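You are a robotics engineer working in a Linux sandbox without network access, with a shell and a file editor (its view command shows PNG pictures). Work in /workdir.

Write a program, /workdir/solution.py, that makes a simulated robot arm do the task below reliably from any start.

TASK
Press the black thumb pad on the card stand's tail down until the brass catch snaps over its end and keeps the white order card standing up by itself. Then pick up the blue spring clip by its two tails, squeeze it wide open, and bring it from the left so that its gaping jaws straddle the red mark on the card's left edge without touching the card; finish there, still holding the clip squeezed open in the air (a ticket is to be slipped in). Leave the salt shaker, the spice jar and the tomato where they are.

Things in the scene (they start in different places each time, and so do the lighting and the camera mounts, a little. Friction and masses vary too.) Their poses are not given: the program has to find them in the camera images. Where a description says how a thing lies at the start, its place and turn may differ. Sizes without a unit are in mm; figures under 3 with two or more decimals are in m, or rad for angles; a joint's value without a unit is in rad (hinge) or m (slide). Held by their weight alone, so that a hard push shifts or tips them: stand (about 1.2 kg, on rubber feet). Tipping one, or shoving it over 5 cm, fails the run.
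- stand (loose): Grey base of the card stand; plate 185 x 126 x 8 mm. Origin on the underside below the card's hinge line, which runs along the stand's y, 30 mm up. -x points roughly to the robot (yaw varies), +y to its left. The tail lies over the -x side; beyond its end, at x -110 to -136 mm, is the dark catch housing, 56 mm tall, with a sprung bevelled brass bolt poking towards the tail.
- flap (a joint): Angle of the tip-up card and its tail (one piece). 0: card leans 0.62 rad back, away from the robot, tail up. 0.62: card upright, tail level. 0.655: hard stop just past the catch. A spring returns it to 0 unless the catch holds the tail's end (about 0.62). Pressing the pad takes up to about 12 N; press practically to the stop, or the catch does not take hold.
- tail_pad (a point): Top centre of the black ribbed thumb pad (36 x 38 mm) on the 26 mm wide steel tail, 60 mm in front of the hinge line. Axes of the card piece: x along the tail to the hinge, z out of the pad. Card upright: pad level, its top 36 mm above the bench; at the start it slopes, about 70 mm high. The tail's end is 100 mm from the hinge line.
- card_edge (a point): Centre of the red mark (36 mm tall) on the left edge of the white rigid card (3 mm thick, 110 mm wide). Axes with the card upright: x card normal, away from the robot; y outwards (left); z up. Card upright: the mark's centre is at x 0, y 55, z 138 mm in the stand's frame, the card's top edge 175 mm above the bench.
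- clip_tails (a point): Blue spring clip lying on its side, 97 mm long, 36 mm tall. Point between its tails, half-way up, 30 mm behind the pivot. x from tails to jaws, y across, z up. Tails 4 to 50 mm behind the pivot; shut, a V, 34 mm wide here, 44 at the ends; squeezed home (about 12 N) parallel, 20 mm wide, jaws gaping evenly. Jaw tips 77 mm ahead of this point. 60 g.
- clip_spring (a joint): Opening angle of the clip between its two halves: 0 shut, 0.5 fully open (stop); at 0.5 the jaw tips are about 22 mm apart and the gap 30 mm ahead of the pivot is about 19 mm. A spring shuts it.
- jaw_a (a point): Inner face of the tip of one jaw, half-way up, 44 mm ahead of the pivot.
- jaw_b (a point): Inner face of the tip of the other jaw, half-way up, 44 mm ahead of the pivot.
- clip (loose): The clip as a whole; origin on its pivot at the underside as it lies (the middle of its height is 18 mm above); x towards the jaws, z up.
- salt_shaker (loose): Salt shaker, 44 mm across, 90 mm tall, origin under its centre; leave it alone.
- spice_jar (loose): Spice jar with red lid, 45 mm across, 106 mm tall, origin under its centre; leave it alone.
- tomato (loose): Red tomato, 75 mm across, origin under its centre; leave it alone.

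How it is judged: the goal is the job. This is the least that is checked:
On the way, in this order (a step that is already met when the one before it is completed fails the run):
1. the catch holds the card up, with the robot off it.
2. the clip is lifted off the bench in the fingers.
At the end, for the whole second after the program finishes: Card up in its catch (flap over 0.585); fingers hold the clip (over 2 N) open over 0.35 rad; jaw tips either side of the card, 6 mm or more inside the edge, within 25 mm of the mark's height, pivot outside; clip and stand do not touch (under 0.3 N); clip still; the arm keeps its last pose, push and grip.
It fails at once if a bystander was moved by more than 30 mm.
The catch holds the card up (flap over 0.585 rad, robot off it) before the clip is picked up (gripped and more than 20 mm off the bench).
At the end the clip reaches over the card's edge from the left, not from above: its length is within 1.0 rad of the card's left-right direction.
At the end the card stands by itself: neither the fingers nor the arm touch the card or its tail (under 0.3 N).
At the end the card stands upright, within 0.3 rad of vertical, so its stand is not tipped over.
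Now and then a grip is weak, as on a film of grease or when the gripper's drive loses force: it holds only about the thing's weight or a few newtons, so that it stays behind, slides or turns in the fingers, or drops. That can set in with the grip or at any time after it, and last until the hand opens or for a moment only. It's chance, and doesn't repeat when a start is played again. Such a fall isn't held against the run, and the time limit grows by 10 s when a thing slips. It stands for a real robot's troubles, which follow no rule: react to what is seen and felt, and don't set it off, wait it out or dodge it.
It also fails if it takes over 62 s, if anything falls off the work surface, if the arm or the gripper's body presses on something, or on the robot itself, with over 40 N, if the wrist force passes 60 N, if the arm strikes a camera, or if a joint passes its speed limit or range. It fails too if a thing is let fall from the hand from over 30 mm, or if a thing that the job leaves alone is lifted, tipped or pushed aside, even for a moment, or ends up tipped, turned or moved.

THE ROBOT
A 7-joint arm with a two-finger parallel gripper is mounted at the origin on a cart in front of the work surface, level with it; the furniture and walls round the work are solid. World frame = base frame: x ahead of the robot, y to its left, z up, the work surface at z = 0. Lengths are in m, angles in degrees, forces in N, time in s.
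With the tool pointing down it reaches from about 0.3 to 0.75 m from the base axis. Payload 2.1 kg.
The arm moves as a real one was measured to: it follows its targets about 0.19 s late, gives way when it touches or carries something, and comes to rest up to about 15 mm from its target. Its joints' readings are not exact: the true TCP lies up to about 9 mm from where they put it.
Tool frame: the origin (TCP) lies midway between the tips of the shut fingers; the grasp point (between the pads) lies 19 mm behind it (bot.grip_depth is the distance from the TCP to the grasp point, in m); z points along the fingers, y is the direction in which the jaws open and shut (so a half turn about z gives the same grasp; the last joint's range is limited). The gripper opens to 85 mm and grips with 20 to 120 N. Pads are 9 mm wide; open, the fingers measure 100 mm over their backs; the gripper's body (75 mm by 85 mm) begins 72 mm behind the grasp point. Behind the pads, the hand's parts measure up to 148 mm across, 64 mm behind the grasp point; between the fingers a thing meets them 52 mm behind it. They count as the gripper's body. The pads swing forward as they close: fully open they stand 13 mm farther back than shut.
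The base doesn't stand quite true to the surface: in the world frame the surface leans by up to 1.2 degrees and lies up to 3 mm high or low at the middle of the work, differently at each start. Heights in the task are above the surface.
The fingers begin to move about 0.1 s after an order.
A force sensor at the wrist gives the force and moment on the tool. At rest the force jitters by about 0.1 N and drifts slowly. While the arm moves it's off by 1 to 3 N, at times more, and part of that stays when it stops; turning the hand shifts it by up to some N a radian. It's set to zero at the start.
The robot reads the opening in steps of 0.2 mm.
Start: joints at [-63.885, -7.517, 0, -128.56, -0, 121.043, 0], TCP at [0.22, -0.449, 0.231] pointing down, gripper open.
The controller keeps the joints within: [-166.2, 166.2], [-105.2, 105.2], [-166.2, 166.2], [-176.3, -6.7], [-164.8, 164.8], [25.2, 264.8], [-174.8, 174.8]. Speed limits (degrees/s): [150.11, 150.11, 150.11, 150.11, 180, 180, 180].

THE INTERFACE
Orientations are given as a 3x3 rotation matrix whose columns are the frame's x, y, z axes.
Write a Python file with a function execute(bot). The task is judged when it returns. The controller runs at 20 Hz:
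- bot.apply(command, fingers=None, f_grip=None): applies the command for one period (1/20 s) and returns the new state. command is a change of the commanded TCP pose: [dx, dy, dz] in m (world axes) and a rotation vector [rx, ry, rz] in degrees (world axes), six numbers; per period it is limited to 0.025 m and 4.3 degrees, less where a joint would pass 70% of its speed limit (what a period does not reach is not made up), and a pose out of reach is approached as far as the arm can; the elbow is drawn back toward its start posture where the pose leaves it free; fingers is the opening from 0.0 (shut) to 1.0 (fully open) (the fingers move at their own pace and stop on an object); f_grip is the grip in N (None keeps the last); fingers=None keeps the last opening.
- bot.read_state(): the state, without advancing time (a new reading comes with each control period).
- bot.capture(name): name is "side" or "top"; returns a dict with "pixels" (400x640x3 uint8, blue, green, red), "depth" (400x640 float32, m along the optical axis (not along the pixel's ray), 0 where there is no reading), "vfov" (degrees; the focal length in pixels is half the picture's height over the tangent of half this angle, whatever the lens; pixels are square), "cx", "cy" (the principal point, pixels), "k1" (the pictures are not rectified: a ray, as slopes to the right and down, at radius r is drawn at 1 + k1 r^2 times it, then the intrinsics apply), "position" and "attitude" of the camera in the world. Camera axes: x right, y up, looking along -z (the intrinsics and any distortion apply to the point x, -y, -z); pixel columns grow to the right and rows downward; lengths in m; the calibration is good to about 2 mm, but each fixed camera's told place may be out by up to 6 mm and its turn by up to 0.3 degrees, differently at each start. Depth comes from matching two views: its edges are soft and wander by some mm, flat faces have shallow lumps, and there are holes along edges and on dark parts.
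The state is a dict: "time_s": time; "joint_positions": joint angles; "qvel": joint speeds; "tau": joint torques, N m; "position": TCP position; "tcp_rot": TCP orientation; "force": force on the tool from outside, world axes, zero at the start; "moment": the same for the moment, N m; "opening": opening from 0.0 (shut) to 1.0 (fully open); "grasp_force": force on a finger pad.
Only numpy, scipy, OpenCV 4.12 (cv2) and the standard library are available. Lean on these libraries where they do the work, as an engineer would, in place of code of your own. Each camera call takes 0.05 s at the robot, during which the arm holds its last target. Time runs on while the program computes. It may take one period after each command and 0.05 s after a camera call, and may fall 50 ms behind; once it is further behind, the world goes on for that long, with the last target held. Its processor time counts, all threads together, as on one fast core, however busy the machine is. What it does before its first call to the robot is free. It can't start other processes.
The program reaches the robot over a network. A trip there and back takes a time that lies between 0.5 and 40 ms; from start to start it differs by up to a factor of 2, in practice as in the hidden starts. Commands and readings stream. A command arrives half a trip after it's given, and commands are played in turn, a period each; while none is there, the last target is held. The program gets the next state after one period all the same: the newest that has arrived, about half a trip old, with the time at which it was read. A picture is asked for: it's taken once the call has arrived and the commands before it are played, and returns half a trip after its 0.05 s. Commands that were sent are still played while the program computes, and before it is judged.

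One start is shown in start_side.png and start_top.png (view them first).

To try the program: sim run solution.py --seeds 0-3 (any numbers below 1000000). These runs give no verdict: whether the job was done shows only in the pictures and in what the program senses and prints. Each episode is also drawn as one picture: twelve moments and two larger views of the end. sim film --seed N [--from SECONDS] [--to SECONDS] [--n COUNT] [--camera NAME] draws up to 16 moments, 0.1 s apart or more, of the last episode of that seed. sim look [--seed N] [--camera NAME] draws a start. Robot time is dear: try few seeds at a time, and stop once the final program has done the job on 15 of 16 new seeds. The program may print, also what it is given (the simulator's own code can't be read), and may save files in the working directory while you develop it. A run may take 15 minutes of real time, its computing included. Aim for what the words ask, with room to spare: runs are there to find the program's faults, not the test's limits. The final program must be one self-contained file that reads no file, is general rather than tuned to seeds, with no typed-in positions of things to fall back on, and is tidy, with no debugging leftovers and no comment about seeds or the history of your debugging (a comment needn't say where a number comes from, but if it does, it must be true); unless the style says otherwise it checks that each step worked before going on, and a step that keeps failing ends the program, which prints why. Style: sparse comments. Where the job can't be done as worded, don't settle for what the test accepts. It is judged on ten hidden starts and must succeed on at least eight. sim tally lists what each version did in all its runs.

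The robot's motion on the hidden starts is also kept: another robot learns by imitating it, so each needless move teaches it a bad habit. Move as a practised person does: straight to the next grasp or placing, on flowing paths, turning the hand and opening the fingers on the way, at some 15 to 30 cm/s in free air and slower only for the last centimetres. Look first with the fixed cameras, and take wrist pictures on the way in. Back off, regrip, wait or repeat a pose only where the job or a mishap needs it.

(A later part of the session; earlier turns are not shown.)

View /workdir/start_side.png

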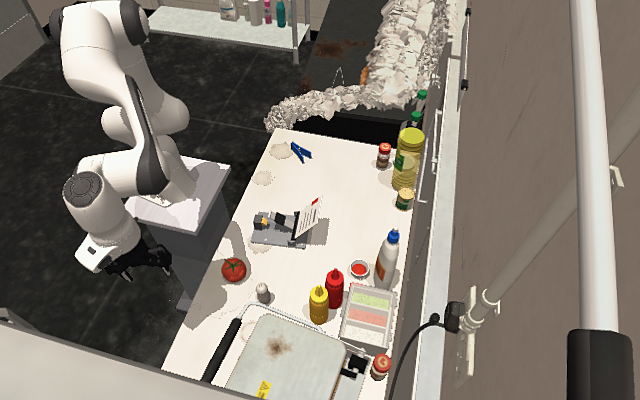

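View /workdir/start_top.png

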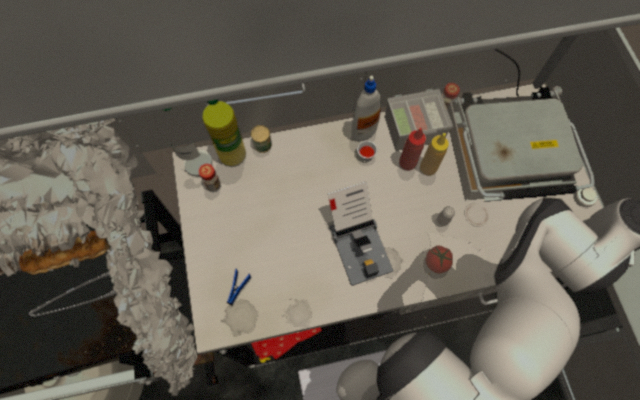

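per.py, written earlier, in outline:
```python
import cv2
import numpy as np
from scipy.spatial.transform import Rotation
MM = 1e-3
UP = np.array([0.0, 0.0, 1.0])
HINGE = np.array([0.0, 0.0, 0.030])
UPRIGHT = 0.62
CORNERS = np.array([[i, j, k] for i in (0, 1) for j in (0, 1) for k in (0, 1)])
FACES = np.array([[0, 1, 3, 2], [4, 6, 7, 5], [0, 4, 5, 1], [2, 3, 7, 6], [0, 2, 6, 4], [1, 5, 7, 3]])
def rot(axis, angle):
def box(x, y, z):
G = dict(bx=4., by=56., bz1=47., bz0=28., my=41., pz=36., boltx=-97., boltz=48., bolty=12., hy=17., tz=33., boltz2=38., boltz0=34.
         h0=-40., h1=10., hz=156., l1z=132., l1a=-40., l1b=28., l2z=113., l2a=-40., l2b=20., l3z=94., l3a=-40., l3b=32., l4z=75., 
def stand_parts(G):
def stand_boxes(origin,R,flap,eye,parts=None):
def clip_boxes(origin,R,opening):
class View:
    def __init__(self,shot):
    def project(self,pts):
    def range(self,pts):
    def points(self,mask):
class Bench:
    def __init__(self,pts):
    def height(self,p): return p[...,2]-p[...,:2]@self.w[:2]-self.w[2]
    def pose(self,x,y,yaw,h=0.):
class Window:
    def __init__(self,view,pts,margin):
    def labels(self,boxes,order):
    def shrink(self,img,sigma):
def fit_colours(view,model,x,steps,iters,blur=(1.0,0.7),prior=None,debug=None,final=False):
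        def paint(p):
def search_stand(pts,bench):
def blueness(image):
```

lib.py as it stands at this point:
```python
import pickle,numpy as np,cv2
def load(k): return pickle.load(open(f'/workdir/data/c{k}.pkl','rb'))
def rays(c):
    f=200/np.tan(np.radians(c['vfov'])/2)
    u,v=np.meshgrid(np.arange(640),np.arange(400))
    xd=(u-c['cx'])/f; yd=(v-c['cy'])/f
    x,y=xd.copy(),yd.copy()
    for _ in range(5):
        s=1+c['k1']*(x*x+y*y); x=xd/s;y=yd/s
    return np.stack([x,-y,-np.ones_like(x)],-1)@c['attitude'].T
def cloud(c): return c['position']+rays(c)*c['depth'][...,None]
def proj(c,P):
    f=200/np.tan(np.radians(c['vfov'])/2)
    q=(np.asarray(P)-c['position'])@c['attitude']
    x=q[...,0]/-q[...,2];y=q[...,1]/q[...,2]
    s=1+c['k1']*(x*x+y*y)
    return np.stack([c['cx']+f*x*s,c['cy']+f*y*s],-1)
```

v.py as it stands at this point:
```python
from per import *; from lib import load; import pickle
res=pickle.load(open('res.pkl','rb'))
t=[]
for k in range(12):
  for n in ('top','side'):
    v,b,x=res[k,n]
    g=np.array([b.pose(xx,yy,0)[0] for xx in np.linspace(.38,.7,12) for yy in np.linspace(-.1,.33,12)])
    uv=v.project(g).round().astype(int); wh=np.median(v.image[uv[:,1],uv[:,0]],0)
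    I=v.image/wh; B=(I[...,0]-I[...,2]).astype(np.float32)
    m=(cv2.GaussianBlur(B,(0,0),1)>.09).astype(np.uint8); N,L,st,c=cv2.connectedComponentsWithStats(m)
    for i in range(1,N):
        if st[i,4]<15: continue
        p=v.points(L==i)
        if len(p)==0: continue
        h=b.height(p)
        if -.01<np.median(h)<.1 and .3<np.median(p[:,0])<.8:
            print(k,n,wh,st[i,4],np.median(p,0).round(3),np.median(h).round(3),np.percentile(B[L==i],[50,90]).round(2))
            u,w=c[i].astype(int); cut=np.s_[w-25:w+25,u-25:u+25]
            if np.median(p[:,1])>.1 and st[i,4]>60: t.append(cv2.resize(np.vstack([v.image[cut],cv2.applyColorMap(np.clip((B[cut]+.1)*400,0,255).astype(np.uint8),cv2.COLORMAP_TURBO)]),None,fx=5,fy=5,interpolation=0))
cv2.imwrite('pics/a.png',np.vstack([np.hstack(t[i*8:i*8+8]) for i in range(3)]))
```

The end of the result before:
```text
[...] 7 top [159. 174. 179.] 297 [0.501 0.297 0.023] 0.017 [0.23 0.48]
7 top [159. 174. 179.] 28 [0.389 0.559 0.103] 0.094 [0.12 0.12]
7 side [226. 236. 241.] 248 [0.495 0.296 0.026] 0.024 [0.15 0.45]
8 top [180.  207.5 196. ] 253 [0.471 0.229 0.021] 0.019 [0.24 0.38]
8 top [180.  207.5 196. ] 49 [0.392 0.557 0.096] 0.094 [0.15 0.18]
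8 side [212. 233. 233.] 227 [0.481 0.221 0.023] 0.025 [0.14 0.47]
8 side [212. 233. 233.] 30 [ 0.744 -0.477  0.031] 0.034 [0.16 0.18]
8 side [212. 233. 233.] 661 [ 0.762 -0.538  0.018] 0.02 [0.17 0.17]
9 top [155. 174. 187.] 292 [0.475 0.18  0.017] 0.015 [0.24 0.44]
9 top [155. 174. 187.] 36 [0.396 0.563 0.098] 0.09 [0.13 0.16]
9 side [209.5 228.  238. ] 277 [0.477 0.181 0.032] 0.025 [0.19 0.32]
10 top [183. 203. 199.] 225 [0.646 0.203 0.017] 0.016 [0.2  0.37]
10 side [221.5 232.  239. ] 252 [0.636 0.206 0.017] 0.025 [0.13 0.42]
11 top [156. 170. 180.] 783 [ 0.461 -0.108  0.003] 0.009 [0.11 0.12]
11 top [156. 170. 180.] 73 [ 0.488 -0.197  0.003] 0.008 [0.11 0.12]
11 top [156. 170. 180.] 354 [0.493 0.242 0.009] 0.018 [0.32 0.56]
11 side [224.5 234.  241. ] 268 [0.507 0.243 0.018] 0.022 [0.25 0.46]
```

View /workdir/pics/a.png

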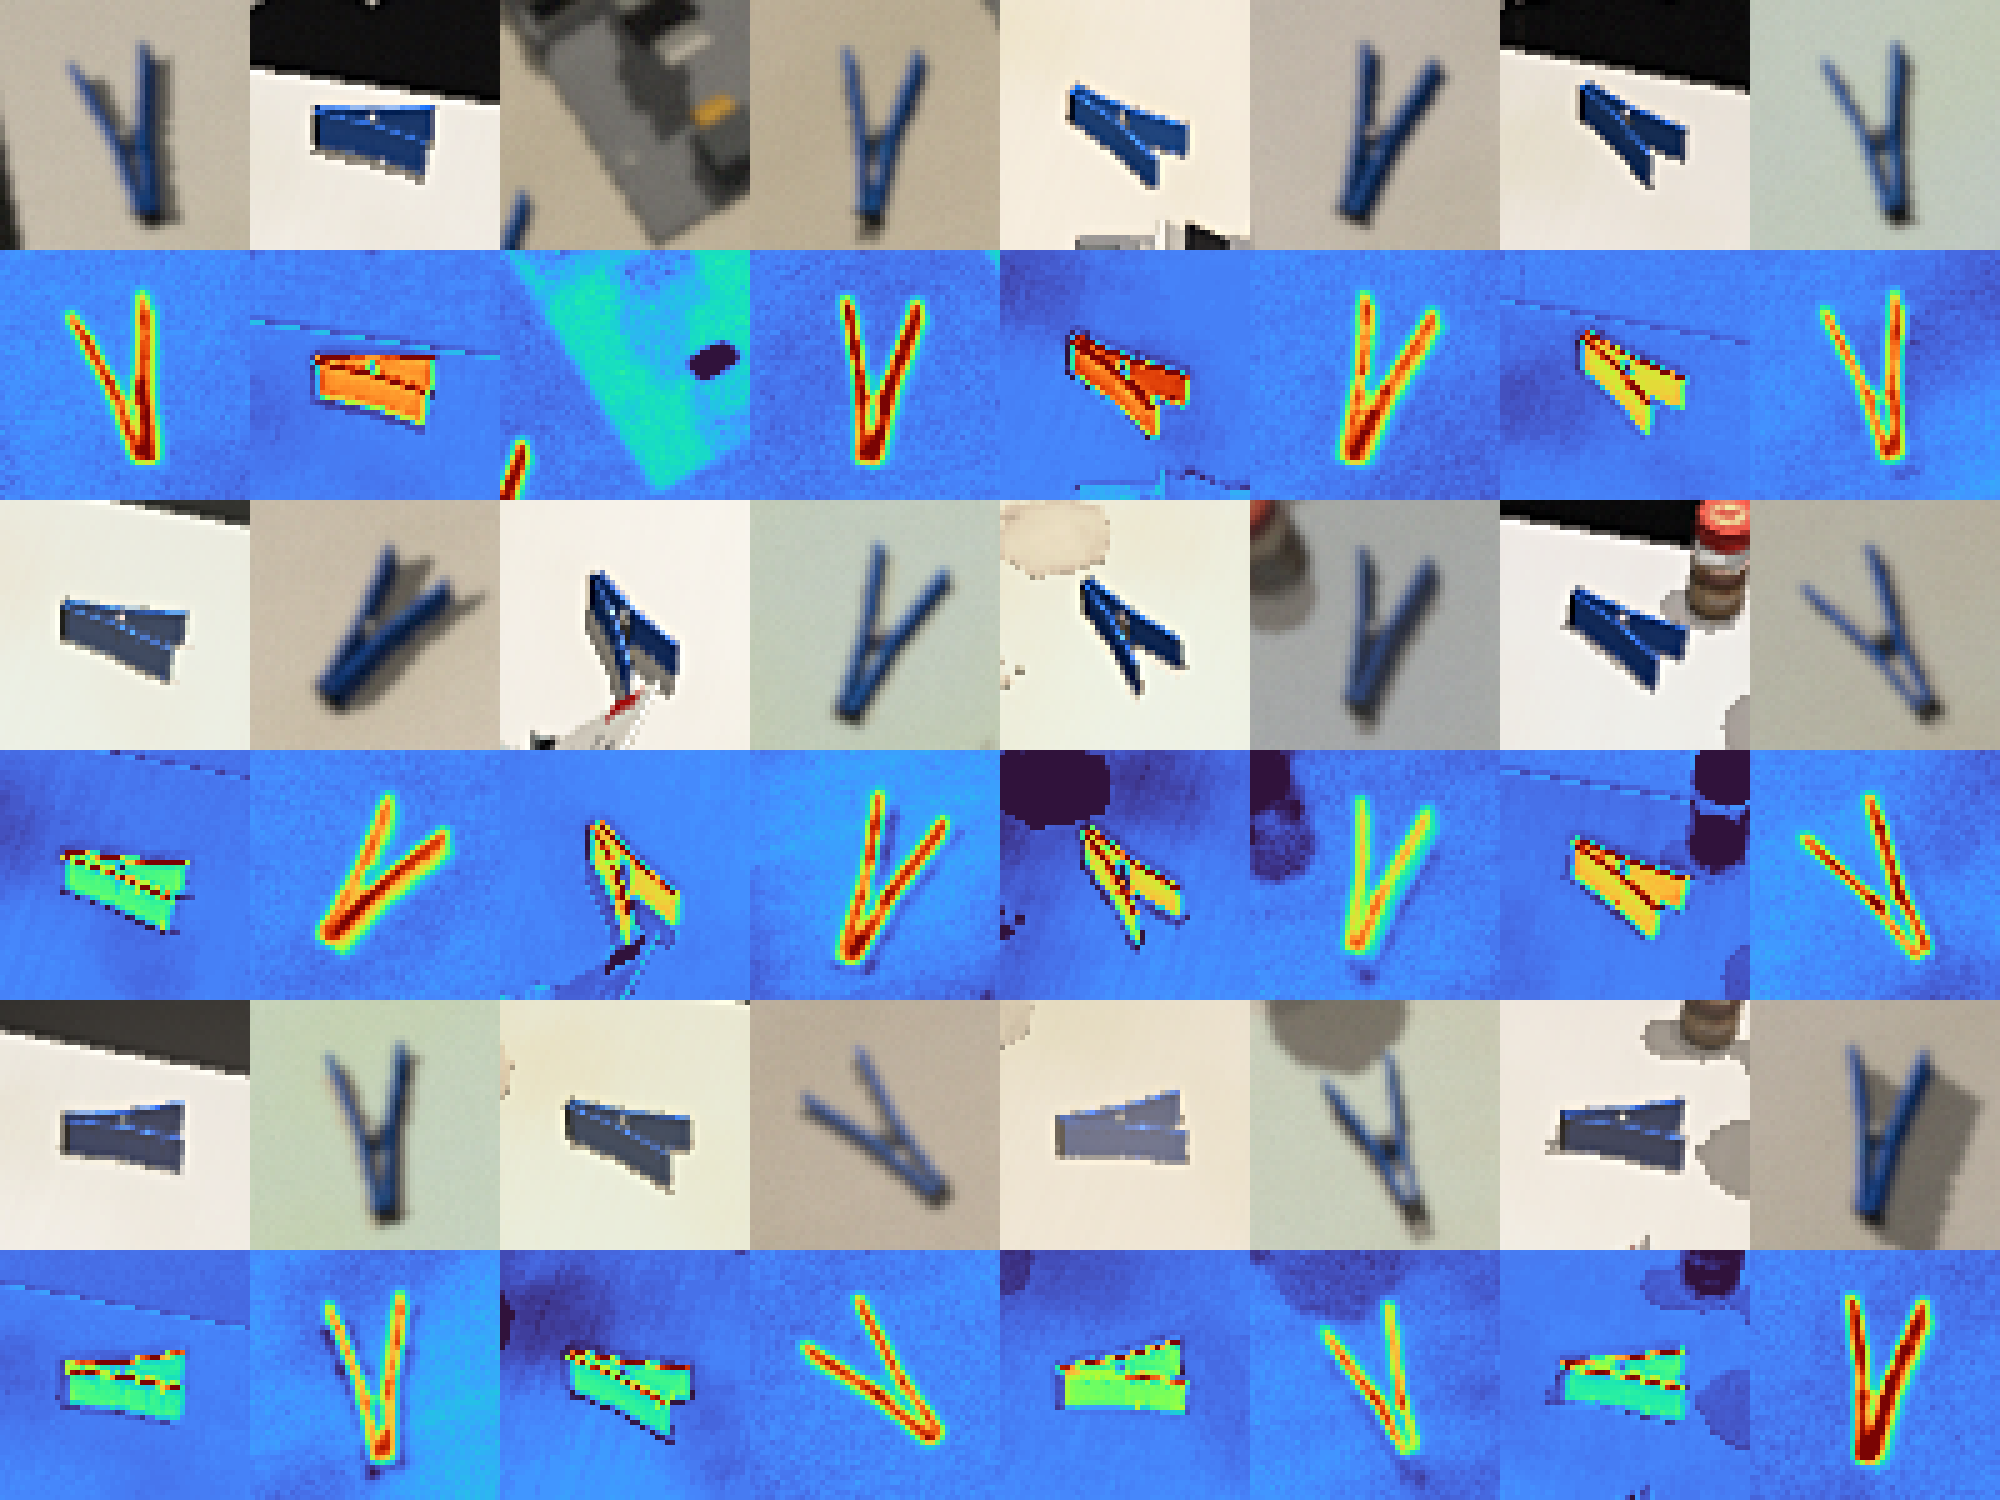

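```bash
cd /workdir; cat > v.py <<'E'
from per import *; from lib import load; import pickle
res=pickle.load(open('res.pkl','rb'))
P=[];Q=[]
for k in range(12):
  s=load(k)['s']
  for n in('top','side'):
    v,b,x=res[k,n];p=v.points(np.ones((400,640),bool))
    Q.append((p-s['position'])@s['tcp_rot'])
    if k in(6,):P.append(p)
P=np.concatenate(P);Q=np.concatenate(Q)
hm=np.zeros((300,450),np.float32);ij=np.c_[(1.0-P[:,0])/.003,(.65-P[:,1])/.003].astype(int);ok=(ij>=0).all(1)&(ij<hm.shape).all(1)&(P[:,2]<.6)
np.maximum.at(hm,tuple(ij[ok].T),P[ok,2])
im=cv2.resize(cv2.applyColorMap(np.clip(hm/.4*255,0,255).astype(np.uint8),cv2.COLORMAP_TURBO),None,fx=3,fy=3,interpolation=0)
for i in range(0,900,100): cv2.line(im,(0,i),(1350,i),(200,200,200));cv2.putText(im,f'{1-i/1000:.1f}',(0,i+14),0,.5,(255,255,255))
for i in range(50,1350,100): cv2.line(im,(i,0),(i,900),(200,200,200));cv2.putText(im,f'{.65-i/1000:.1f}',(i,14),0,.5,(255,255,255))
t=[]
for z0,z1 in((.0,.08),(.08,.14),(.14,.18),(.18,.22),(.22,.26),(.26,.34)):
    q=Q[(-Q[:,2]>z0)&(-Q[:,2]<z1)&(abs(Q[:,:2]).max(1)<.11)];a=np.zeros((225,225,3),np.uint8)
    a[(112-q[:,0]*1000).astype(int),(112+q[:,1]*1000).astype(int)]=255;cv2.circle(a,(112,112),50,(0,0,255));cv2.putText(a,str(z0),(0,14),0,.5,(0,255,255));t.append(a)
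cv2.imwrite('pics/a.png',np.vstack([im,np.hstack(t)]))
E
python3 v.py
```

View /workdir/pics/a.png

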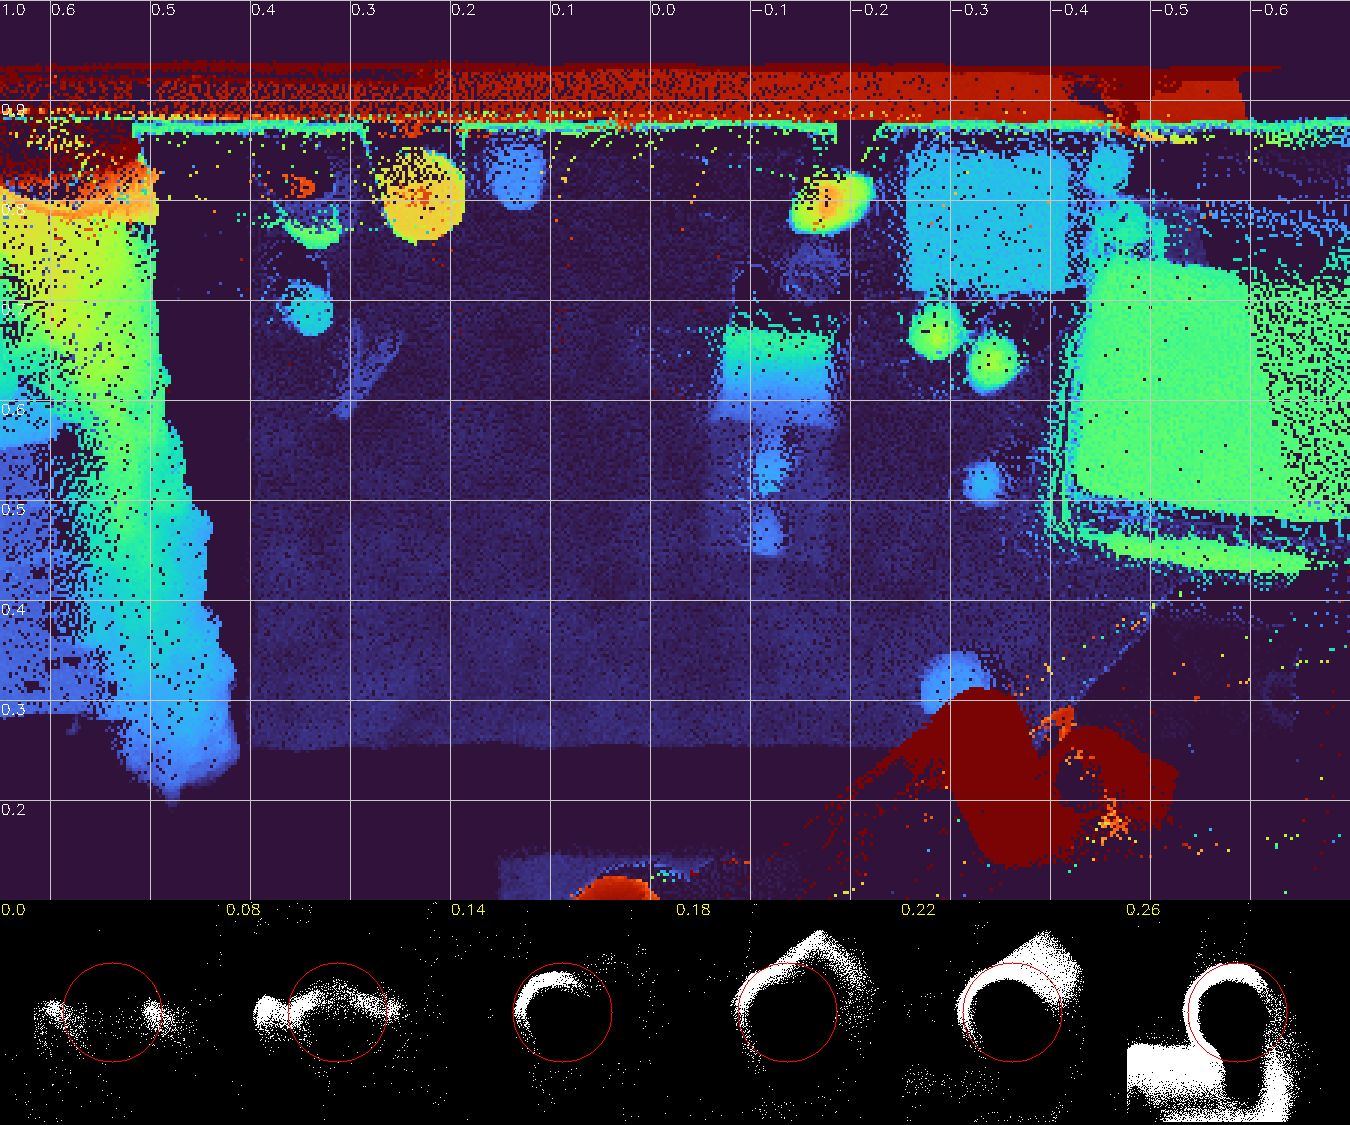

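```bash
cd /workdir; cat > solution.py <<'E'
"""Latch the order card upright, then hold the spring clip open astride its red mark."""
from collections import deque

import cv2
import numpy as np
from scipy.interpolate import BPoly
from scipy.ndimage import uniform_filter1d
from scipy.spatial.transform import Rotation, Slerp

cv2.setNumThreads(1)

MM = 1e-3
DT = 0.05
UP = np.array([0.0, 0.0, 1.0])
DOWN = np.diag([1.0, -1.0, -1.0])
STROKE = 0.085

HINGE = np.array([0.0, 0.0, 0.030])
PAD = np.array([-0.060, 0.0, 0.036])
MARK = np.array([0.0, 0.055, 0.138])
UPRIGHT, FLAP_STOP = 0.62, 0.655

CLIP_OPEN = 0.5
CLIP_HALF_HEIGHT = 0.018
JAW_TIP = np.array([0.044, 0.0, 0.0])
GRIP_BEHIND_PIVOT = 0.032
GRIP_FORCE = 60.0
APPROACH_GAP = 0.066
BITE = 0.019
STANDOFF = 0.025


class Failure(Exception):
    """A step did not work."""


# ---------------------------------------------------------------- shapes

CORNERS = np.array([[i, j, k] for i in (0, 1) for j in (0, 1) for k in (0, 1)])
FACES = np.array([[0, 1, 3, 2], [4, 6, 7, 5], [0, 4, 5, 1], [2, 3, 7, 6], [0, 2, 6, 4], [1, 5, 7, 3]])


def rot_y(angle):
    c, s = np.cos(angle), np.sin(angle)
    return np.array([[c, 0, s], [0, 1, 0], [-s, 0, c]])


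def rot_z(angle):
    c, s = np.cos(angle), np.sin(angle)
    return np.array([[c, -s, 0], [s, c, 0], [0, 0, 1]])


def wrap(angle):
    return (angle + np.pi) % (2 * np.pi) - np.pi


def box(x, y, z, taper=0.0, skew=0.0):
    """Corners of a box given in mm; its top drops by `taper` and it shifts by `skew` in y towards +x."""
    corners = np.array([x, y, z], float)[np.arange(3), CORNERS]
    corners[[5, 7], 2] -= taper
    corners[4:, 1] += skew
    return corners * MM


FLAP_PARTS = np.array([
    box((-100, -6), (-13, 13), (28.5, 32.5)),
    box((-77, -43), (-18.5, 18.5), (32, 36)),
    box((-5.7, 5.7), (-56, 56), (34.5, 49)),
    box((-1.5, 1.5), (-55, 55), (49, 175)),
    box((-1.8, 1.8), (40.5, 55.3), (120, 156)),
    box((-1.7, -1.5), (-41, 8), (149, 157)),
    *[box((-1.7, -1.5), (-41, end), (z - 1.3, z + 1.3))
      for end, z in ((25, 128.5), (17, 110.5), (29, 92.5), (3, 74.5))]])
CATCH_PARTS = np.array([box((-110, -95), (-10, 10), (34, 51), taper=11.5),
                        box((-136, -110), (-15, 15), (8, 56))])
CLIP_HALF = np.array([box((-50, 0), (5.5, 10), (-18, 18)),
                      box((0, 41), (5.5, 10), (-18, 18), skew=4.7),
                      box((41, 47), (10.2, 14.7), (-18, 18), skew=0.7)])
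FINGERS = np.array([box((-5, 5), (10, 18), (-40, 0)), box((-5, 5), (-18, -10), (-40, 0))])

# Clearance hulls in the tool frame, as (low corner, high corner).
HAND_HULL = np.array([
    [(-8, -43, -40), (8, 43, 0)],
    [(-16, -60, -62), (16, 60, -35)],
    [(-20, -74, -118), (20, 74, -60)],
    [(-38, -43, -170), (38, 43, -85)],
    [(-48, -48, -330), (48, 48, -165)],
    [(0, 0, -262), (80, 80, -183)]]) * MM


def on_flap(points, flap):
    return (points - HINGE) @ rot_y(UPRIGHT - flap).T + HINGE


def stand_shape(origin, axes, flap, eye):
    """The stand's boxes in the world, and the order in which to paint them."""
    boxes = np.concatenate([on_flap(FLAP_PARTS, flap), CATCH_PARTS]) @ axes.T + origin
    from_front = ((eye - origin) @ axes - HINGE) @ rot_y(UPRIGHT - flap)[:, 0] < 0
    return boxes, [2, 3, 4, 5, 6, 7, 8, 9, 0, 1, 10, 11] if from_front else [0, 1, 11, 10, 2, 3, 4]


def clip_shape(pivot, axes, opening, eye, extra=()):
    half = CLIP_HALF @ rot_z((opening - CLIP_OPEN) / 2).T
    mirrored = half[:, [2, 3, 0, 1, 6, 7, 4, 5]] * [1, -1, 1]
    boxes = np.concatenate([half, mirrored]) @ axes.T + pivot
    along, across = ((eye - pivot) @ axes)[:2]
    order = [0, 1, 2] if along > 0 else [2, 1, 0]
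    far, near = (3, 0) if across > 0 else (0, 3)
    return boxes, [i + far for i in order] + [i + near for i in order]


# ---------------------------------------------------------------- vision

class View:
    """One picture with its camera model."""

    def __init__(self, shot):
        self.image, self.depth = shot["pixels"], shot["depth"]
        self.eye, self.axes = np.asarray(shot["position"]), np.asarray(shot["attitude"])
        self.focal = self.image.shape[0] / 2 / np.tan(np.radians(shot["vfov"]) / 2)
        self.centre, self.k1 = np.array([shot["cx"], shot["cy"]]), shot["k1"]

    def project(self, points):
        local = (points - self.eye) @ self.axes
        slope = local[..., :2] * [1, -1] / -local[..., 2:]
        return self.centre + self.focal * slope * (1 + self.k1 * (slope ** 2).sum(-1, keepdims=True))

    def distance(self, points):
        return (self.eye - points) @ self.axes[:, 2]

    def lift(self, rows, cols):
        drawn = (np.c_[cols, rows] - self.centre) / self.focal
        slope = drawn / (1 + self.k1 * (drawn ** 2).sum(1, keepdims=True))
        rays = np.c_[slope[:, 0], -slope[:, 1], -np.ones(len(slope))]
        return self.eye + (rays * self.depth[rows, cols, None]) @ self.axes.T

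    def cloud(self):
        """Points of every other pixel that does not lie on a depth edge."""
        kernel = np.ones((3, 3), np.uint8)
        smooth = (self.depth > 0) & (cv2.morphologyEx(self.depth, cv2.MORPH_GRADIENT, kernel) < 0.04)
        smooth[::2, ::2] = smooth[1::2, 1::2] = False
        return self.lift(*np.nonzero(smooth))


class Bench:
    """The work surface as one camera sees it."""

    def __init__(self, view, cloud):
        x, y, z = cloud.T
        points = cloud[(x > 0.3) & (x < 0.75) & (abs(y) < 0.38) & (abs(z) < 0.03)]
        if len(points) < 500:
            raise Failure("the bench is not in view")
        design, keep = np.c_[points[:, :2], np.ones(len(points))], slice(None)
        for _ in range(5):
            self.plane = np.linalg.lstsq(design[keep], points[keep, 2], rcond=None)[0]
            miss = points[:, 2] - design @ self.plane
            keep = abs(miss) < 2.2 * max(miss[keep].std(), 0.003)
        self.axes = Rotation.from_rotvec([self.plane[1], -self.plane[0], 0]).as_matrix()
        cols, rows = view.project(points[keep][::10]).round().astype(int).T
        self.white = np.median(view.image[rows, cols], axis=0).astype(np.float32)

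    def height(self, points):
        return points[..., 2] - points[..., :2] @ self.plane[:2] - self.plane[2]

    def pose(self, x, y, yaw, height=0.0):
        return np.array([x, y, self.plane @ [x, y, 1] + height]), self.axes @ rot_z(yaw)

    def blueness(self, view):
        return view.image[..., 0] / self.white[0] - view.image[..., 2] / self.white[2]


class Window:
    """A part of a picture into which boxes are drawn."""
    FINE = 3

    def __init__(self, view, boxes, margin):
        self.view = view
        pixels, size = view.project(boxes.reshape(-1, 3)), np.array(view.image.shape[1::-1])
        self.low = np.clip(pixels.min(0) - margin, 0, size - 8).astype(int)
        high = np.clip(pixels.max(0) + margin, self.low + 8, size).astype(int)
        self.size = tuple(int(n) for n in high - self.low)
        self.cut = np.s_[self.low[1]:high[1], self.low[0]:high[0]]

    def labels(self, boxes, order):
        """Supersampled picture holding 1 + 6 * box + face for each visible face."""
        out = np.zeros((self.size[1] * self.FINE, self.size[0] * self.FINE), np.uint8)
        pixels = (self.view.project(boxes) - self.low + 0.5) * self.FINE - 0.5
        pixels = np.round(pixels * 16).astype(np.int32)
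        a, b, c = (boxes[:, FACES[:, i]] for i in range(3))
        facing = (np.cross(b - a, c - b) * (self.view.eye - a)).sum(-1) > 0
        for i in order:
            for face in np.flatnonzero(facing[i]):
                cv2.fillConvexPoly(out, pixels[i, FACES[face]], int(1 + 6 * i + face), cv2.LINE_8, 4)
        return out

    def shrink(self, fine, blur):
        coarse = cv2.resize(fine.astype(np.float32, copy=False), self.size, interpolation=cv2.INTER_AREA)
        return cv2.GaussianBlur(coarse, (0, 0), blur)


def fit_colours(view, shape, guess, steps, blurs):
    """Move a shape until its drawing, with one free colour per face, matches the picture."""
    params, steps = np.array(guess, float), np.array(steps)
    boxes = shape(params)[0]
    window = Window(view, boxes, 8)
    raw, depth = view.image[window.cut].astype(np.float32), view.depth[window.cut]
    hidden = (depth > 0) & (depth < view.distance(boxes).min() - 0.04)
    hidden = cv2.dilate(hidden.astype(np.uint8), np.ones((5, 5), np.uint8)) > 0
    for blur in blurs:
        image, spread = cv2.GaussianBlur(raw, (0, 0), blur), np.hypot(blur, 0.5)
        labels = window.labels(*shape(params))
        cover = window.shrink(labels > 0, spread)
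        used = (cover > 0.03) & ~hidden
        if used.sum() < 200:
            raise Failure("the stand is hidden")
        free = (cover < 0.1).astype(np.float32)[..., None]
        behind = cv2.GaussianBlur(image * free, (0, 0), 2)[used]
        behind /= cv2.GaussianBlur(free, (0, 0), 2)[used][:, None] + 1e-6
        ids = np.flatnonzero(np.bincount(labels.ravel())[1:]) + 1
        shares = np.stack([window.shrink(labels == i, spread)[used] for i in ids], 1)
        own = image[used] - behind * (1 - cover[used, None])
        mean = shares.T @ image[used] / (shares.sum(0)[:, None] + 1e-6)
        colours = np.linalg.solve(shares.T @ shares + 0.3 * np.eye(len(ids)), shares.T @ own + 0.3 * mean)
        palette = np.zeros((256, 4), np.float32)
        palette[ids] = np.c_[colours, np.ones(len(ids))]

        def paint(p):
            drawn = window.shrink(np.take(palette, window.labels(*shape(p)), 0), spread)[used]
            return drawn[:, :3] + behind * (1 - drawn[:, 3:])

        miss = own - shares @ colours
        weight = np.repeat(1 / (1 + (miss ** 2).mean(1) / 15 ** 2), 3)
        slope = np.stack([(paint(params + s) - paint(params - s)).ravel() / 2 for s in np.diag(steps)], 1)
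        weighted = slope.T * weight
        move = np.linalg.solve(weighted @ slope + 100 * np.eye(len(steps)), weighted @ miss.ravel())
        params += steps * np.clip(1.3 * move, -4, 4)
    return params


def search_stand(cloud, bench):
    """Best (x, y, yaw) and score for the leaning card's stand in a height map."""
    cell, low, size, half = 0.005, np.array([0.2, -0.45]), (140, 200), 30
    height, index = bench.height(cloud), np.floor((cloud[:, :2] - low) / cell).astype(int)
    inside = (index >= 0).all(1) & (index < size).all(1) & (height < 0.3)
    heights = np.zeros(size, np.float32)
    np.maximum.at(heights, tuple(index[inside].T), height[inside])

    def layers(h):
        return np.exp(-((h[..., None] - [0.005, 0.06, 0.095, 0.13]) / 0.014) ** 2).astype(np.float32)

    scene = layers(cv2.medianBlur(heights, 3))
    grid_x, grid_y = np.mgrid[-half:half + 1, -half:half + 1] * cell
    found = []
    for yaw in np.arange(-0.84, 0.85, 0.12):
        x, y = grid_x * np.cos(yaw) + grid_y * np.sin(yaw), abs(grid_y * np.cos(yaw) - grid_x * np.sin(yaw))
        model = layers(np.select(
            [(x > 0.005) & (x < 0.08) & (y < 0.055), (x > -0.08) & (x < -0.02) & (y < 0.015),
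             (x > -0.136) & (x < -0.105) & (y < 0.015), (x > -0.14) & (x < -0.01) & (y > 0.025) & (y < 0.06),
             (x > 0.01) & (x < 0.07) & (y > 0.065) & (y < 0.08)],
            [HINGE[2] + x / np.tan(UPRIGHT), PAD[2] - x * np.tan(UPRIGHT), 0.056, 0.008, 0.005], -1.0))
        template = model * np.float32([0.3, 1, 1, 1])
        score = cv2.matchTemplate(scene, template, cv2.TM_CCORR) / (template * model).sum()
        best = np.unravel_index(score.argmax(), score.shape)
        found.append((score[best], (*(low + (np.array(best) + half + 0.5) * cell), yaw)))
    return max(found)


def draw_clip(window, shape, blur):
    """Coverage of the clip's blue rims and of its blue walls."""
    labels = window.labels(*shape)
    palette = np.zeros((256, 2), np.float32)
    for part in (0, 1, 3, 4):
        palette[1 + 6 * part:5 + 6 * part, 1] = 1
        palette[5 + 6 * part:7 + 6 * part, 0] = 1
    return window.shrink(np.take(palette, labels, 0), blur)


def fit_clip(view, blue, shape, guess, steps, blurs, stiffness=0.0):
    """Move the clip's drawing onto the blue in the picture; also gives the share of blue explained."""
    params, steps = np.array(guess, float), np.array(steps)
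    window = Window(view, shape(params)[0], 10)
    raw = np.maximum(blue[window.cut], 0)
    for blur in blurs:
        image, spread = cv2.GaussianBlur(raw, (0, 0), blur).ravel(), np.hypot(blur, 0.5)

        def draw(p):
            return draw_clip(window, shape(p), spread).reshape(-1, 2)

        drawn = draw(params)
        design = np.c_[drawn, np.ones(len(drawn))]
        gains = np.linalg.lstsq(design, image, rcond=None)[0]
        miss = image - design @ gains
        weight = 1 / (1 + (miss / 0.08) ** 2)
        slope = np.stack([(draw(params + s) - draw(params - s)) @ gains[:2] / 2 for s in np.diag(steps)], 1)
        weighted = slope.T * weight
        pull = np.zeros(len(steps)) + stiffness
        move = np.linalg.solve(weighted @ slope + np.diag(pull + 1e-4),
                               weighted @ miss - pull * (params - guess) / steps)
        params += steps * np.clip(1.2 * move, -5, 5)
    seen = gains[:2].max() > 0.12
    return params, seen * (1 - miss.var() / (image.var() + 1e-9))


def search_clip(view, bench):
    """(x, y, yaw) of the pivot of the shut clip lying on its side and the fit's quality, or None."""
    blue = bench.blueness(view)
    rows, cols = np.nonzero((blue > 0.2) & (view.depth > 0))
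    points = view.lift(rows, cols)
    low = (abs(bench.height(points) - 0.025) < 0.035) & (abs(points[:, 0] - 0.55) < 0.3) & (abs(points[:, 1]) < 0.42)
    if low.sum() < 20:
        return None
    votes = np.zeros(blue.shape, np.float32)
    votes[rows[low], cols[low]] = blue[rows[low], cols[low]] - 0.2
    peak = np.unravel_index(cv2.GaussianBlur(votes, (0, 0), 6).argmax(), votes.shape)
    x, y, _ = points[low & (np.hypot(rows - peak[0], cols - peak[1]) < 30)].mean(0)

    def shape(p):
        return clip_shape(*bench.pose(*p, CLIP_HALF_HEIGHT), 0.0, view.eye)

    ring = np.array([shape((x, y, yaw))[0] for yaw in np.arange(8) * np.pi / 4])
    inner, outer = Window(view, ring, 1), Window(view, ring, 12)
    scene = cv2.GaussianBlur(np.maximum(blue[outer.cut], 0), (0, 0), 1.2)
    pivot = bench.pose(x, y, 0, CLIP_HALF_HEIGHT)[0]
    to_pixels = np.stack([view.project(pivot + MM * axis) - view.project(pivot) for axis in bench.axes.T[:2]], 1) / MM
    found = []
    for yaw in np.arange(30) * np.pi / 15:
        template = draw_clip(inner, shape((x, y, yaw)), 1.3) @ np.float32([1, 0.5])
        _, score, _, corner = cv2.minMaxLoc(cv2.matchTemplate(scene, template, cv2.TM_CCOEFF_NORMED))
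        found.append((score, (*([x, y] + np.linalg.solve(to_pixels, outer.low + corner - inner.low)), yaw)))
    return fit_clip(view, blue, shape, max(found)[1], [MM, MM, 0.02], [1.5, 1.2, 1, 0.8, 0.8])


def mean_pose(poses):
    poses = np.array(poses)
    return np.r_[poses[:, :2].mean(0), np.angle(np.exp(1j * poses[:, 2]).sum())]


class Scene:
    """What the two cameras see. Each has its own small pose error; the robot aims at their mean."""

    def __init__(self, bot):
        self.bot = bot
        views = {name: View(bot.capture(name)) for name in ("top", "side")}
        clouds = {name: view.cloud() for name, view in views.items()}
        self.benches = {name: Bench(views[name], clouds[name]) for name in views}
        score, guess = search_stand(clouds["top"], self.benches["top"])
        if score < 0.5:
            raise Failure("the card stand was not found")
        self.stands = {}
        for name, view in views.items():
            bench = self.benches[name]
            guess = self.stands[name] = fit_colours(
                view, lambda p: stand_shape(*bench.pose(*p), 0.0, view.eye), guess,
                [MM, MM, 0.01], [2.5, 2.5, 2, 1.5, 1, 0.7, 0.7] if name == "top" else [2.5, 2.5, 2.5, 2, 1.5, 1, 0.7, 0.7])
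        self.stand_place = mean_pose(list(self.stands.values()))
        self.shifts = {name: self.stand_place - place for name, place in self.stands.items()}
        if np.hypot(*self.shifts["top"][:2]) > 0.014 or abs(self.shifts["top"][2]) > 0.04:
            raise Failure("the cameras disagree about the stand")
        self.up = sum(bench.axes[:, 2] for bench in self.benches.values()) / 2
        self.clip_place = self.locate_clip(views)
        self.clutter = self.gather_clutter(clouds)

    def pose(self, x, y, yaw, height=0.0):
        origin = sum(bench.pose(x, y, yaw, height)[0] for bench in self.benches.values()) / 2
        return origin, Rotation.from_rotvec(np.cross(UP, self.up)).as_matrix() @ rot_z(yaw)

    @property
    def stand(self):
        return self.pose(*self.stand_place)

    def locate_clip(self, views):
        found = {name: search_clip(view, self.benches[name]) for name, view in views.items()}
        print("clip", found)
        good = [(fit[1], fit[0] + self.shifts[name]) for name, fit in found.items() if fit and fit[1] > 0.7]
        if not good:
            raise Failure("the clip was not found lying on its side")
        best = max(good, key=lambda item: item[0])[1]
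        return mean_pose([place for _, place in good
                          if np.hypot(*(place - best)[:2]) < 0.008 and abs(wrap(place[2] - best[2])) < 0.08])

    def gather_clutter(self, clouds):
        """Points on the things that stand on and round the bench, without the stand and the robot."""
        origin, axes = self.stand
        kept = []
        for name, cloud in clouds.items():
            height = self.benches[name].height(cloud)
            cloud = cloud + [*self.shifts[name][:2], 0]
            local = (cloud - origin) @ axes
            on_stand = (abs(local[:, 0] + 0.02) < 0.13) & (abs(local[:, 1]) < 0.075)
            arm = np.linalg.norm(cloud[:, :2] - self.bot.read_state()["position"][:2], axis=1) < 0.25
            kept.append(cloud[(height > 0.045) & (height < 0.45) & ~on_stand & ~(arm & (height > 0.2))
                              & (abs(cloud[:, 0] - 0.57) < 0.32) & (abs(cloud[:, 1]) < 0.6)])
        points = np.concatenate(kept)
        _, first, count = np.unique(np.floor(points / 0.012).astype(int) @ [1, 1000, 1000000],
                                    return_index=True, return_counts=True)
        return points[first[count > 1]]

    def obstacles(self):
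        origin, axes = self.stand
        card = np.mgrid[0:1, -55:56:11, 35:176:14].reshape(3, -1).T
        housing = np.mgrid[-136:-109:13, -15:16:15, 56:57].reshape(3, -1).T
        return np.concatenate([self.clutter, np.concatenate([card, housing]) * MM @ axes.T + origin])


# ---------------------------------------------------------------- planning

def clearance(positions, rotations, obstacles, hull):
    """Distance from the hand's hull to the nearest obstacle point, for each pose."""
    low, high = positions.min(0) - [0.2, 0.2, 0.08], positions.max(0) + [0.2, 0.2, 0.36]
    near = obstacles[((obstacles > low) & (obstacles < high)).all(1)].astype(np.float32)
    if not len(near):
        return np.ones(len(positions))
    local = ((near - positions[:, None]) @ rotations).astype(np.float32).transpose(2, 0, 1).copy()
    squares = [sum(np.maximum(abs(local[i] - (a[i] + b[i]) / 2) - (b[i] - a[i]) / 2, 0) ** 2 for i in range(3)).min(1)
               for a, b in hull.astype(np.float32)]
    return np.sqrt(np.min(squares, 0))


def smoothstep(t):
    t = np.clip(t, 0, 1)
    return t * t * (3 - 2 * t)


def curve(controls, start_axes, end_axes, turn=(0.0, 0.85), count=120):
    """Poses along a Bezier curve; the hand turns within the given share of its length."""
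    positions = BPoly(np.array(controls)[:, None], [0, 1])(np.linspace(0, 1, count))
    length = np.r_[0, np.linalg.norm(np.diff(positions, axis=0), axis=1).cumsum()]
    share = smoothstep((length / (length[-1] + 1e-9) - turn[0]) / (turn[1] - turn[0]))
    return positions, Slerp([0, 1], Rotation.from_matrix([start_axes, end_axes]))(share).as_matrix()


def clearest(paths, obstacles, hull, wanted=0.025):
    """The first path that keeps its distance as well as its ends allow, or else the roomiest."""
    scored = []
    for positions, rotations in paths:
        gaps = clearance(positions[::7], rotations[::7], obstacles, hull)
        if gaps.min() >= min(wanted, 0.9 * gaps[0], 0.9 * gaps[-1]):
            return positions, rotations
        scored.append((gaps.min(), (positions, rotations)))
    return max(scored, key=lambda item: item[0])[1]


def timed(positions, rotations, speed, end_speed=0.0, slow_zone=0.025, slow_speed=0.07):
    """Sample a path once per period, within speed, turn rate and acceleration limits."""
    turns = Rotation.from_matrix(rotations)
    moved = np.linalg.norm(np.diff(positions, axis=0), axis=1)
    step = np.hypot(moved, (turns[1:] * turns[:-1].inv()).magnitude() * 0.17) + 1e-9
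    along = np.r_[0, step.cumsum()]
    left, accel = along[-1] - along, 0.7
    limit = np.min([np.full(len(along), speed), np.sqrt(2 * accel * along), np.sqrt(end_speed ** 2 + accel * left),
                    np.sqrt(slow_speed ** 2 + 1.4 * accel * np.maximum(left - slow_zone, 0))], 0)
    times = np.r_[0, (2 * step / (limit[1:] + limit[:-1])).cumsum()]
    ticks = np.linspace(0, times[-1], int(np.ceil(times[-1] / DT)) + 1)
    at = np.clip(np.interp(ticks, times, along), 0, along[-1])
    if not end_speed:
        at = np.clip(uniform_filter1d(np.r_[at, at[-1]], 3, mode="nearest"), 0, along[-1])
    return list(zip(np.stack([np.interp(at[1:], along, axis) for axis in positions.T], 1),
                    Slerp(along, turns)(at[1:]).as_matrix()))


# ---------------------------------------------------------------- arm

class Arm:
    """Streams target poses, and trims out the arm's standing error."""
    LAG = 4

    def __init__(self, bot):
        self.bot = bot
        self.state = bot.read_state()
        self.position, self.axes = self.state["position"].copy(), self.state["tcp_rot"].copy()
        self.sent = self.position, self.axes
        self.trim = np.zeros(6)
        self.recent = deque([self.sent] * (self.LAG + 1), self.LAG + 1)

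    def error(self, position, axes):
        return np.r_[position - self.state["position"],
                     Rotation.from_matrix(axes @ self.state["tcp_rot"].T).as_rotvec()]

    def step(self, position, axes, fingers=None, grip=None, gain=0.12):
        self.position, self.axes = position, axes
        self.recent.append((position, axes))
        pace = np.linalg.norm(position - self.recent[0][0]) / (self.LAG * DT)
        self.trim += gain / (1 + (pace / 0.1) ** 2) * self.error(*self.recent[0])
        self.trim = np.clip(self.trim, -np.repeat([0.03, 0.1], 3), np.repeat([0.03, 0.1], 3))
        turn = Rotation.from_rotvec(self.trim[3:]) * Rotation.from_matrix(axes @ self.sent[1].T)
        move, turn = position + self.trim[:3] - self.sent[0], turn.as_rotvec()
        move *= min(1, 0.02 / (np.linalg.norm(move) + 1e-9))
        turn *= min(1, np.radians(4.2) / (np.linalg.norm(turn) + 1e-9))
        self.sent = self.sent[0] + move, Rotation.from_rotvec(turn).as_matrix() @ self.sent[1]
        self.state = self.bot.apply(np.r_[move, np.degrees(turn)], fingers, grip)

    def hold(self, periods, **orders):
        for _ in range(periods):
            self.step(self.position, self.axes, **orders)

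    def settle(self, tolerance, periods):
        for _ in range(periods):
            if np.linalg.norm(self.error(self.position, self.axes)[:3]) < tolerance:
                return
            self.hold(1)


# ---------------------------------------------------------------- the job

def press_pad(arm, scene):
    origin, axes = scene.stand
    hand = axes @ rot_y(-0.3) @ DOWN
    swing = on_flap(PAD, 0.0)
    above = origin + axes @ (swing + [0.002, 0, 0.018])
    start = arm.position
    controls = [start, [(2 * start[0] + above[0]) / 3, (2 * start[1] + above[1]) / 3, start[2]],
                above + axes @ [-0.01, 0, 0.14], above]
    for pose in timed(*curve(controls, arm.axes, hand), 0.3, end_speed=0.06, slow_zone=0.01):
        arm.step(*pose, fingers=0.0, grip=40.0)
    zero = arm.state["force"].copy()
    arc = np.array([on_flap(PAD, flap) for flap in np.linspace(FLAP_STOP, 0, 12)])
    height = swing[2] + 0.018
    while height > arc[0, 2] - 0.045:
        push = (arm.state["force"] - zero) @ axes[:, 2]
        if push > 20:
            break
        height -= DT * np.interp(push, [8, 16], [0.06, 0.025])
        actual = (arm.state["position"] - origin) @ axes[:, 2]
        x = np.interp(actual - 0.008, arc[:, 2], arc[:, 0])
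        arm.step(origin + axes @ [x, 0, height], hand, gain=0.0)
    else:
        raise Failure("the pad never reached its stop")
    arm.hold(2, gain=0.0)
    bottom = (arm.state["position"] - origin) @ axes
    print("pressed", bottom, arm.state["force"] - zero)
    return bottom[2] - arc[0, 2]


def plan_grasp(scene, drop):
    pivot, clip = scene.pose(*scene.clip_place, CLIP_HALF_HEIGHT)
    obstacles = scene.obstacles()
    leans = np.radians([0, -8, 8, -16, 16, -24, 24, -32, 32])
    hands = np.array([clip @ rot_y(lean) @ rot_z(np.pi) @ DOWN for lean in leans])
    centre = pivot + clip @ [-GRIP_BEHIND_PIVOT, 0, 0]
    tips = centre + hands[:, :, 2] * 0.010
    gaps = clearance(tips, hands, obstacles, HAND_HULL)
    best = np.argmax(np.minimum(gaps, 0.02) - 0.005 * abs(leans))
    print("grasp", gaps.round(3), leans[best])
    return tips[best] + drop * UP, hands[best], hands[best].T @ (pivot - tips[best]), hands[best].T @ clip, leans[best]


def execute(bot):
    scene = Scene(bot)
    arm = Arm(bot)
    print("t", arm.state["time_s"], scene.stands)
    drop = press_pad(arm, scene)
    tip, hand, pivot_in_hand, clip_in_hand, lean = plan_grasp(scene, drop)
    origin, axes = scene.stand
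    start = arm.position
    paths = (curve([start, start + axes @ [-back, 0, rise + 0.03], tip - hand[:, 2] * rise + 0.03 * UP, tip - hand[:, 2] * rise * 0.7, tip], arm.axes, hand, (0.15, 0.8))
             for rise, back in ((0.10, 0.01), (0.14, 0.03), (0.2, 0.04), (0.26, 0.04)))
    poses = timed(*clearest(paths, scene.obstacles(), HAND_HULL), 0.28)
    for i, pose in enumerate(poses):
        clear = (arm.state["position"] - origin)[2] > 0.075
        arm.step(*pose, fingers=APPROACH_GAP / STROKE if clear else None, gain=0.12 * (i > 8))
        if i == len(poses) * 2 // 3:
            bot.capture("side"); bot.capture("top")
    arm.settle(0.003, 12)
    arm.hold(20, fingers=0.0, grip=GRIP_FORCE, gain=0.0)
    bot.capture("side"); bot.capture("top")
    clip = axes @ rot_z(-np.pi / 2)
    hand2 = clip @ clip_in_hand.T

    def tcp(bite):
        return origin + axes @ (MARK - [0, bite, 0]) - clip @ JAW_TIP - hand2 @ pivot_in_hand + drop * UP
    start, end = arm.position, tcp(-STANDOFF)
    for pose in timed(*curve([start, start + 0.1 * UP, end + axes @ [0, 0.05, 0], end], arm.axes, hand2, (0.1, 0.9)), 0.25):
        arm.step(*pose)
    arm.hold(20)
    print("held", pivot_in_hand, clip_in_hand)
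    bot.capture("side"); bot.capture("top")
    for pose in timed(*curve([arm.position, tcp(BITE)], hand2, hand2), 0.07):
        arm.step(*pose)
    arm.hold(20)
    bot.capture("side"); bot.capture("top")
E
cat > dev.py <<'E'
import pickle, os, numpy as np, traceback, time
NS={}
exec(compile(open('/workdir/solution.py').read(),'solution.py','exec'),NS)
class Rec:
    def __init__(s,b): s.b=b; s.log=[]; s.shots=[]; s.grip_depth=b.grip_depth; s.arm=None
    def read_state(s): return s.b.read_state()
    def apply(s,c,fingers=None,f_grip=None):
        st=s.b.apply(c,fingers,f_grip); a=s.arm
        s.log.append(dict(st,cmd=np.array(c),fingers=fingers,ref=a.position.copy(),refR=a.axes.copy(),trim=a.trim.copy())); return st
    def capture(s,n):
        c=s.b.capture(n); s.shots.append((n,c,s.b.read_state())); return c
def execute(bot):
    r=Rec(bot); init=NS['Arm'].__init__
    def ini(self,*a): init(self,*a); r.arm=self
    NS['Arm'].__init__=ini
    try: NS['execute'](r)
    except Exception: print(traceback.format_exc())
    key='%.4f'%r.shots[0][1]['position'][0]+'_%.4f'%r.shots[0][1]['position'][1]
    pickle.dump((r.log,r.shots),open(f'/workdir/logs/{key}.pkl','wb')); print('log',key)
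E
mkdir -p logs; cat > t2.py <<'E'
from solution import *; from lib import load; import time
class B:
    def __init__(s,k): s.d=load(k)
    def capture(s,n): return s.d[n]
    def read_state(s): return s.d['s']
np.set_printoptions(precision=4,suppress=True)
for k in range(12):
    t=time.process_time();s=Scene(B(k));t=time.process_time()-t
    print(k,round(t,2),s.stands,s.shifts['top'],s.clip_place,len(s.clutter)); plan_grasp(s,0)
E
export OMP_NUM_THREADS=1 OPENBLAS_NUM_THREADS=1; python3 t2.py | sed 's/np.float..//g;s/array//g'
```

```text
clip {'top': (([0.4947, 0.3364, 3.1756]), (0.9689157724359593)), 'side': (([0.4878, 0.3471, 3.1774]), (0.9752928231583059))}
0 0.3 {'top': ([ 0.5401, -0.0458, -0.061 ]), 'side': ([ 0.5336, -0.0387, -0.0589])} [-0.0033  0.0036  0.0011] [ 0.4912  0.3418 -3.1067] 5353
grasp [0.034 0.04  0.029 0.046 0.027 0.05  0.027 0.036 0.027] 0.0
clip {'top': (([0.4953, 0.2121, 2.764 ]), (0.9742718580940393)), 'side': (([0.5033, 0.2053, 2.7449]), (0.964423733770067))}
1 0.33 {'top': ([0.6384, 0.0862, 0.2165]), 'side': ([0.6443, 0.0783, 0.2132])} [ 0.003  -0.004  -0.0016] [0.4993 0.2087 2.7545] 4000
grasp [0.04  0.014 0.055 0.    0.059 0.    0.063 0.    0.067] 0.0
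clip {'top': (([0.4598, 0.3201, 2.6236]), (0.956067077511802)), 'side': (([0.4671, 0.3216, 2.5992]), (0.9597196827473713))}
2 0.29 {'top': ([0.6272, 0.0048, 0.0395]), 'side': ([0.6323, 0.0054, 0.0378])} [ 0.0025  0.0003 -0.0008] [0.4635 0.3209 2.6114] 3238
grasp [0.069 0.077 0.06  0.083 0.051 0.09  0.042 0.097 0.032] 0.0
clip {'top': (([0.5093, 0.2532, 3.0794]), (0.9609917599151937)), 'side': (([0.5128, 0.2511, 3.0803]), (0.9603748048372676))}
3 0.28 {'top': ([ 0.5937, -0.1194, -0.2169]), 'side': ([ 0.5981, -0.1217, -0.206 ])} [ 0.0022 -0.0011  0.0055] [0.5111 0.2521 3.0798] 4113
grasp [0.111 0.1   0.122 0.08  0.118 0.058 0.115 0.039 0.114] 0.0
clip {'top': (([0.5713, 0.1943, 2.2673]), (0.9468042477268571)), 'side': (([0.5729, 0.2   , 2.2447]), (0.9448015312954925))}
4 0.28 {'top': ([ 0.5309,  0.0083, -0.2071]), 'side': ([ 0.5322,  0.0137, -0.2018])} [0.0006 0.0027 0.0027] [0.5721 0.1971 2.256 ] 4459
grasp [0.031 0.029 0.036 0.028 0.047 0.032 0.063 0.033 0.07 ] 0.0
clip {'top': (([0.4042, 0.1812, 2.4788]), (0.9517027312839271)), 'side': (([0.4019, 0.1828, 2.4679]), (0.9504255119405254))}
5 0.29 {'top': ([ 0.5497, -0.1297, -0.1172]), 'side': ([ 0.5489, -0.1274, -0.1063])} [-0.0004  0.0011  0.0055] [0.4031 0.182  2.4733] 4865
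grasp [1. 1. 1. 1. 1. 1. 1. 1. 1.] 0.0
clip {'top': (([0.619 , 0.2857, 2.7231]), (0.9502379375435699)), 'side': (([0.6288, 0.2941, 2.6961]), (0.9659919203972597))}
6 0.35 {'top': ([ 0.5807, -0.1241, -0.0656]), 'side': ([ 0.5865, -0.1171, -0.0708])} [ 0.0029  0.0035 -0.0026] [0.6239 0.2899 2.7096] 4473
grasp [0.    0.    0.    0.    0.    0.    0.    0.    0.002] 0.0
clip {'top': (([0.4921, 0.2989, 3.3661]), (0.9403582083958699)), 'side': (([0.4868, 0.3023, 3.3611]), (0.962314152715686))}
7 0.3 {'top': ([ 0.5045, -0.0681, -0.1399]), 'side': ([ 0.4993, -0.0656, -0.1317])} [-0.0026  0.0012  0.0041] [ 0.4894  0.3006 -2.9196] 3542
grasp [0.069 0.07  0.069 0.064 0.069 0.038 0.069 0.012 0.069] 0.0
clip {'top': (([0.4666, 0.2272, 2.9836]), (0.9153089946710767)), 'side': (([0.471 , 0.2222, 2.971 ]), (0.957020446659411))}
8 0.32 {'top': ([0.6294, 0.004 , 0.1398]), 'side': ([ 0.6314, -0.0011,  0.144 ])} [ 0.001  -0.0026  0.0021] [0.4688 0.2247 2.9773] 6082
grasp [0.093 0.076 0.114 0.064 0.137 0.056 0.155 0.041 0.15 ] 0.0
clip {'top': (([0.467 , 0.181 , 3.5451]), (0.9807740663120811)), 'side': (([0.4654, 0.1875, 3.5393]), (0.9540705736660978))}
9 0.29 {'top': ([ 0.5976, -0.0541, -0.1814]), 'side': ([ 0.5953, -0.0478, -0.1782])} [-0.0011  0.0031  0.0016] [ 0.4662  0.1842 -2.7409] 3421
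grasp [0.143 0.142 0.143 0.127 0.145 0.101 0.148 0.076 0.152] 0.0
clip {'top': (([0.6367, 0.2061, 3.3374]), (0.9269683952671843)), 'side': (([0.6239, 0.2122, 3.3474]), (0.9336950015720973))}
10 0.34 {'top': ([ 0.6082, -0.0551,  0.1326]), 'side': ([ 0.5977, -0.0506,  0.1364])} [-0.0053  0.0023  0.0019] [ 0.6303  0.2091 -2.9408] 6174
grasp [0.017 0.    0.028 0.    0.032 0.    0.038 0.    0.043] 0.13962634015954636
clip {'top': (([0.487 , 0.2405, 2.8154]), (0.9610016920688353)), 'side': (([0.4962, 0.2415, 2.8165]), (0.9783655106293706))}
11 0.31 {'top': ([ 0.531 , -0.1562, -0.236 ]), 'side': ([ 0.5403, -0.1548, -0.2379])} [ 0.0046  0.0007 -0.0009] [0.4916 0.241  2.8159] 6169
grasp [0.113 0.097 0.124 0.075 0.136 0.057 0.143 0.036 0.136] 0.0
```

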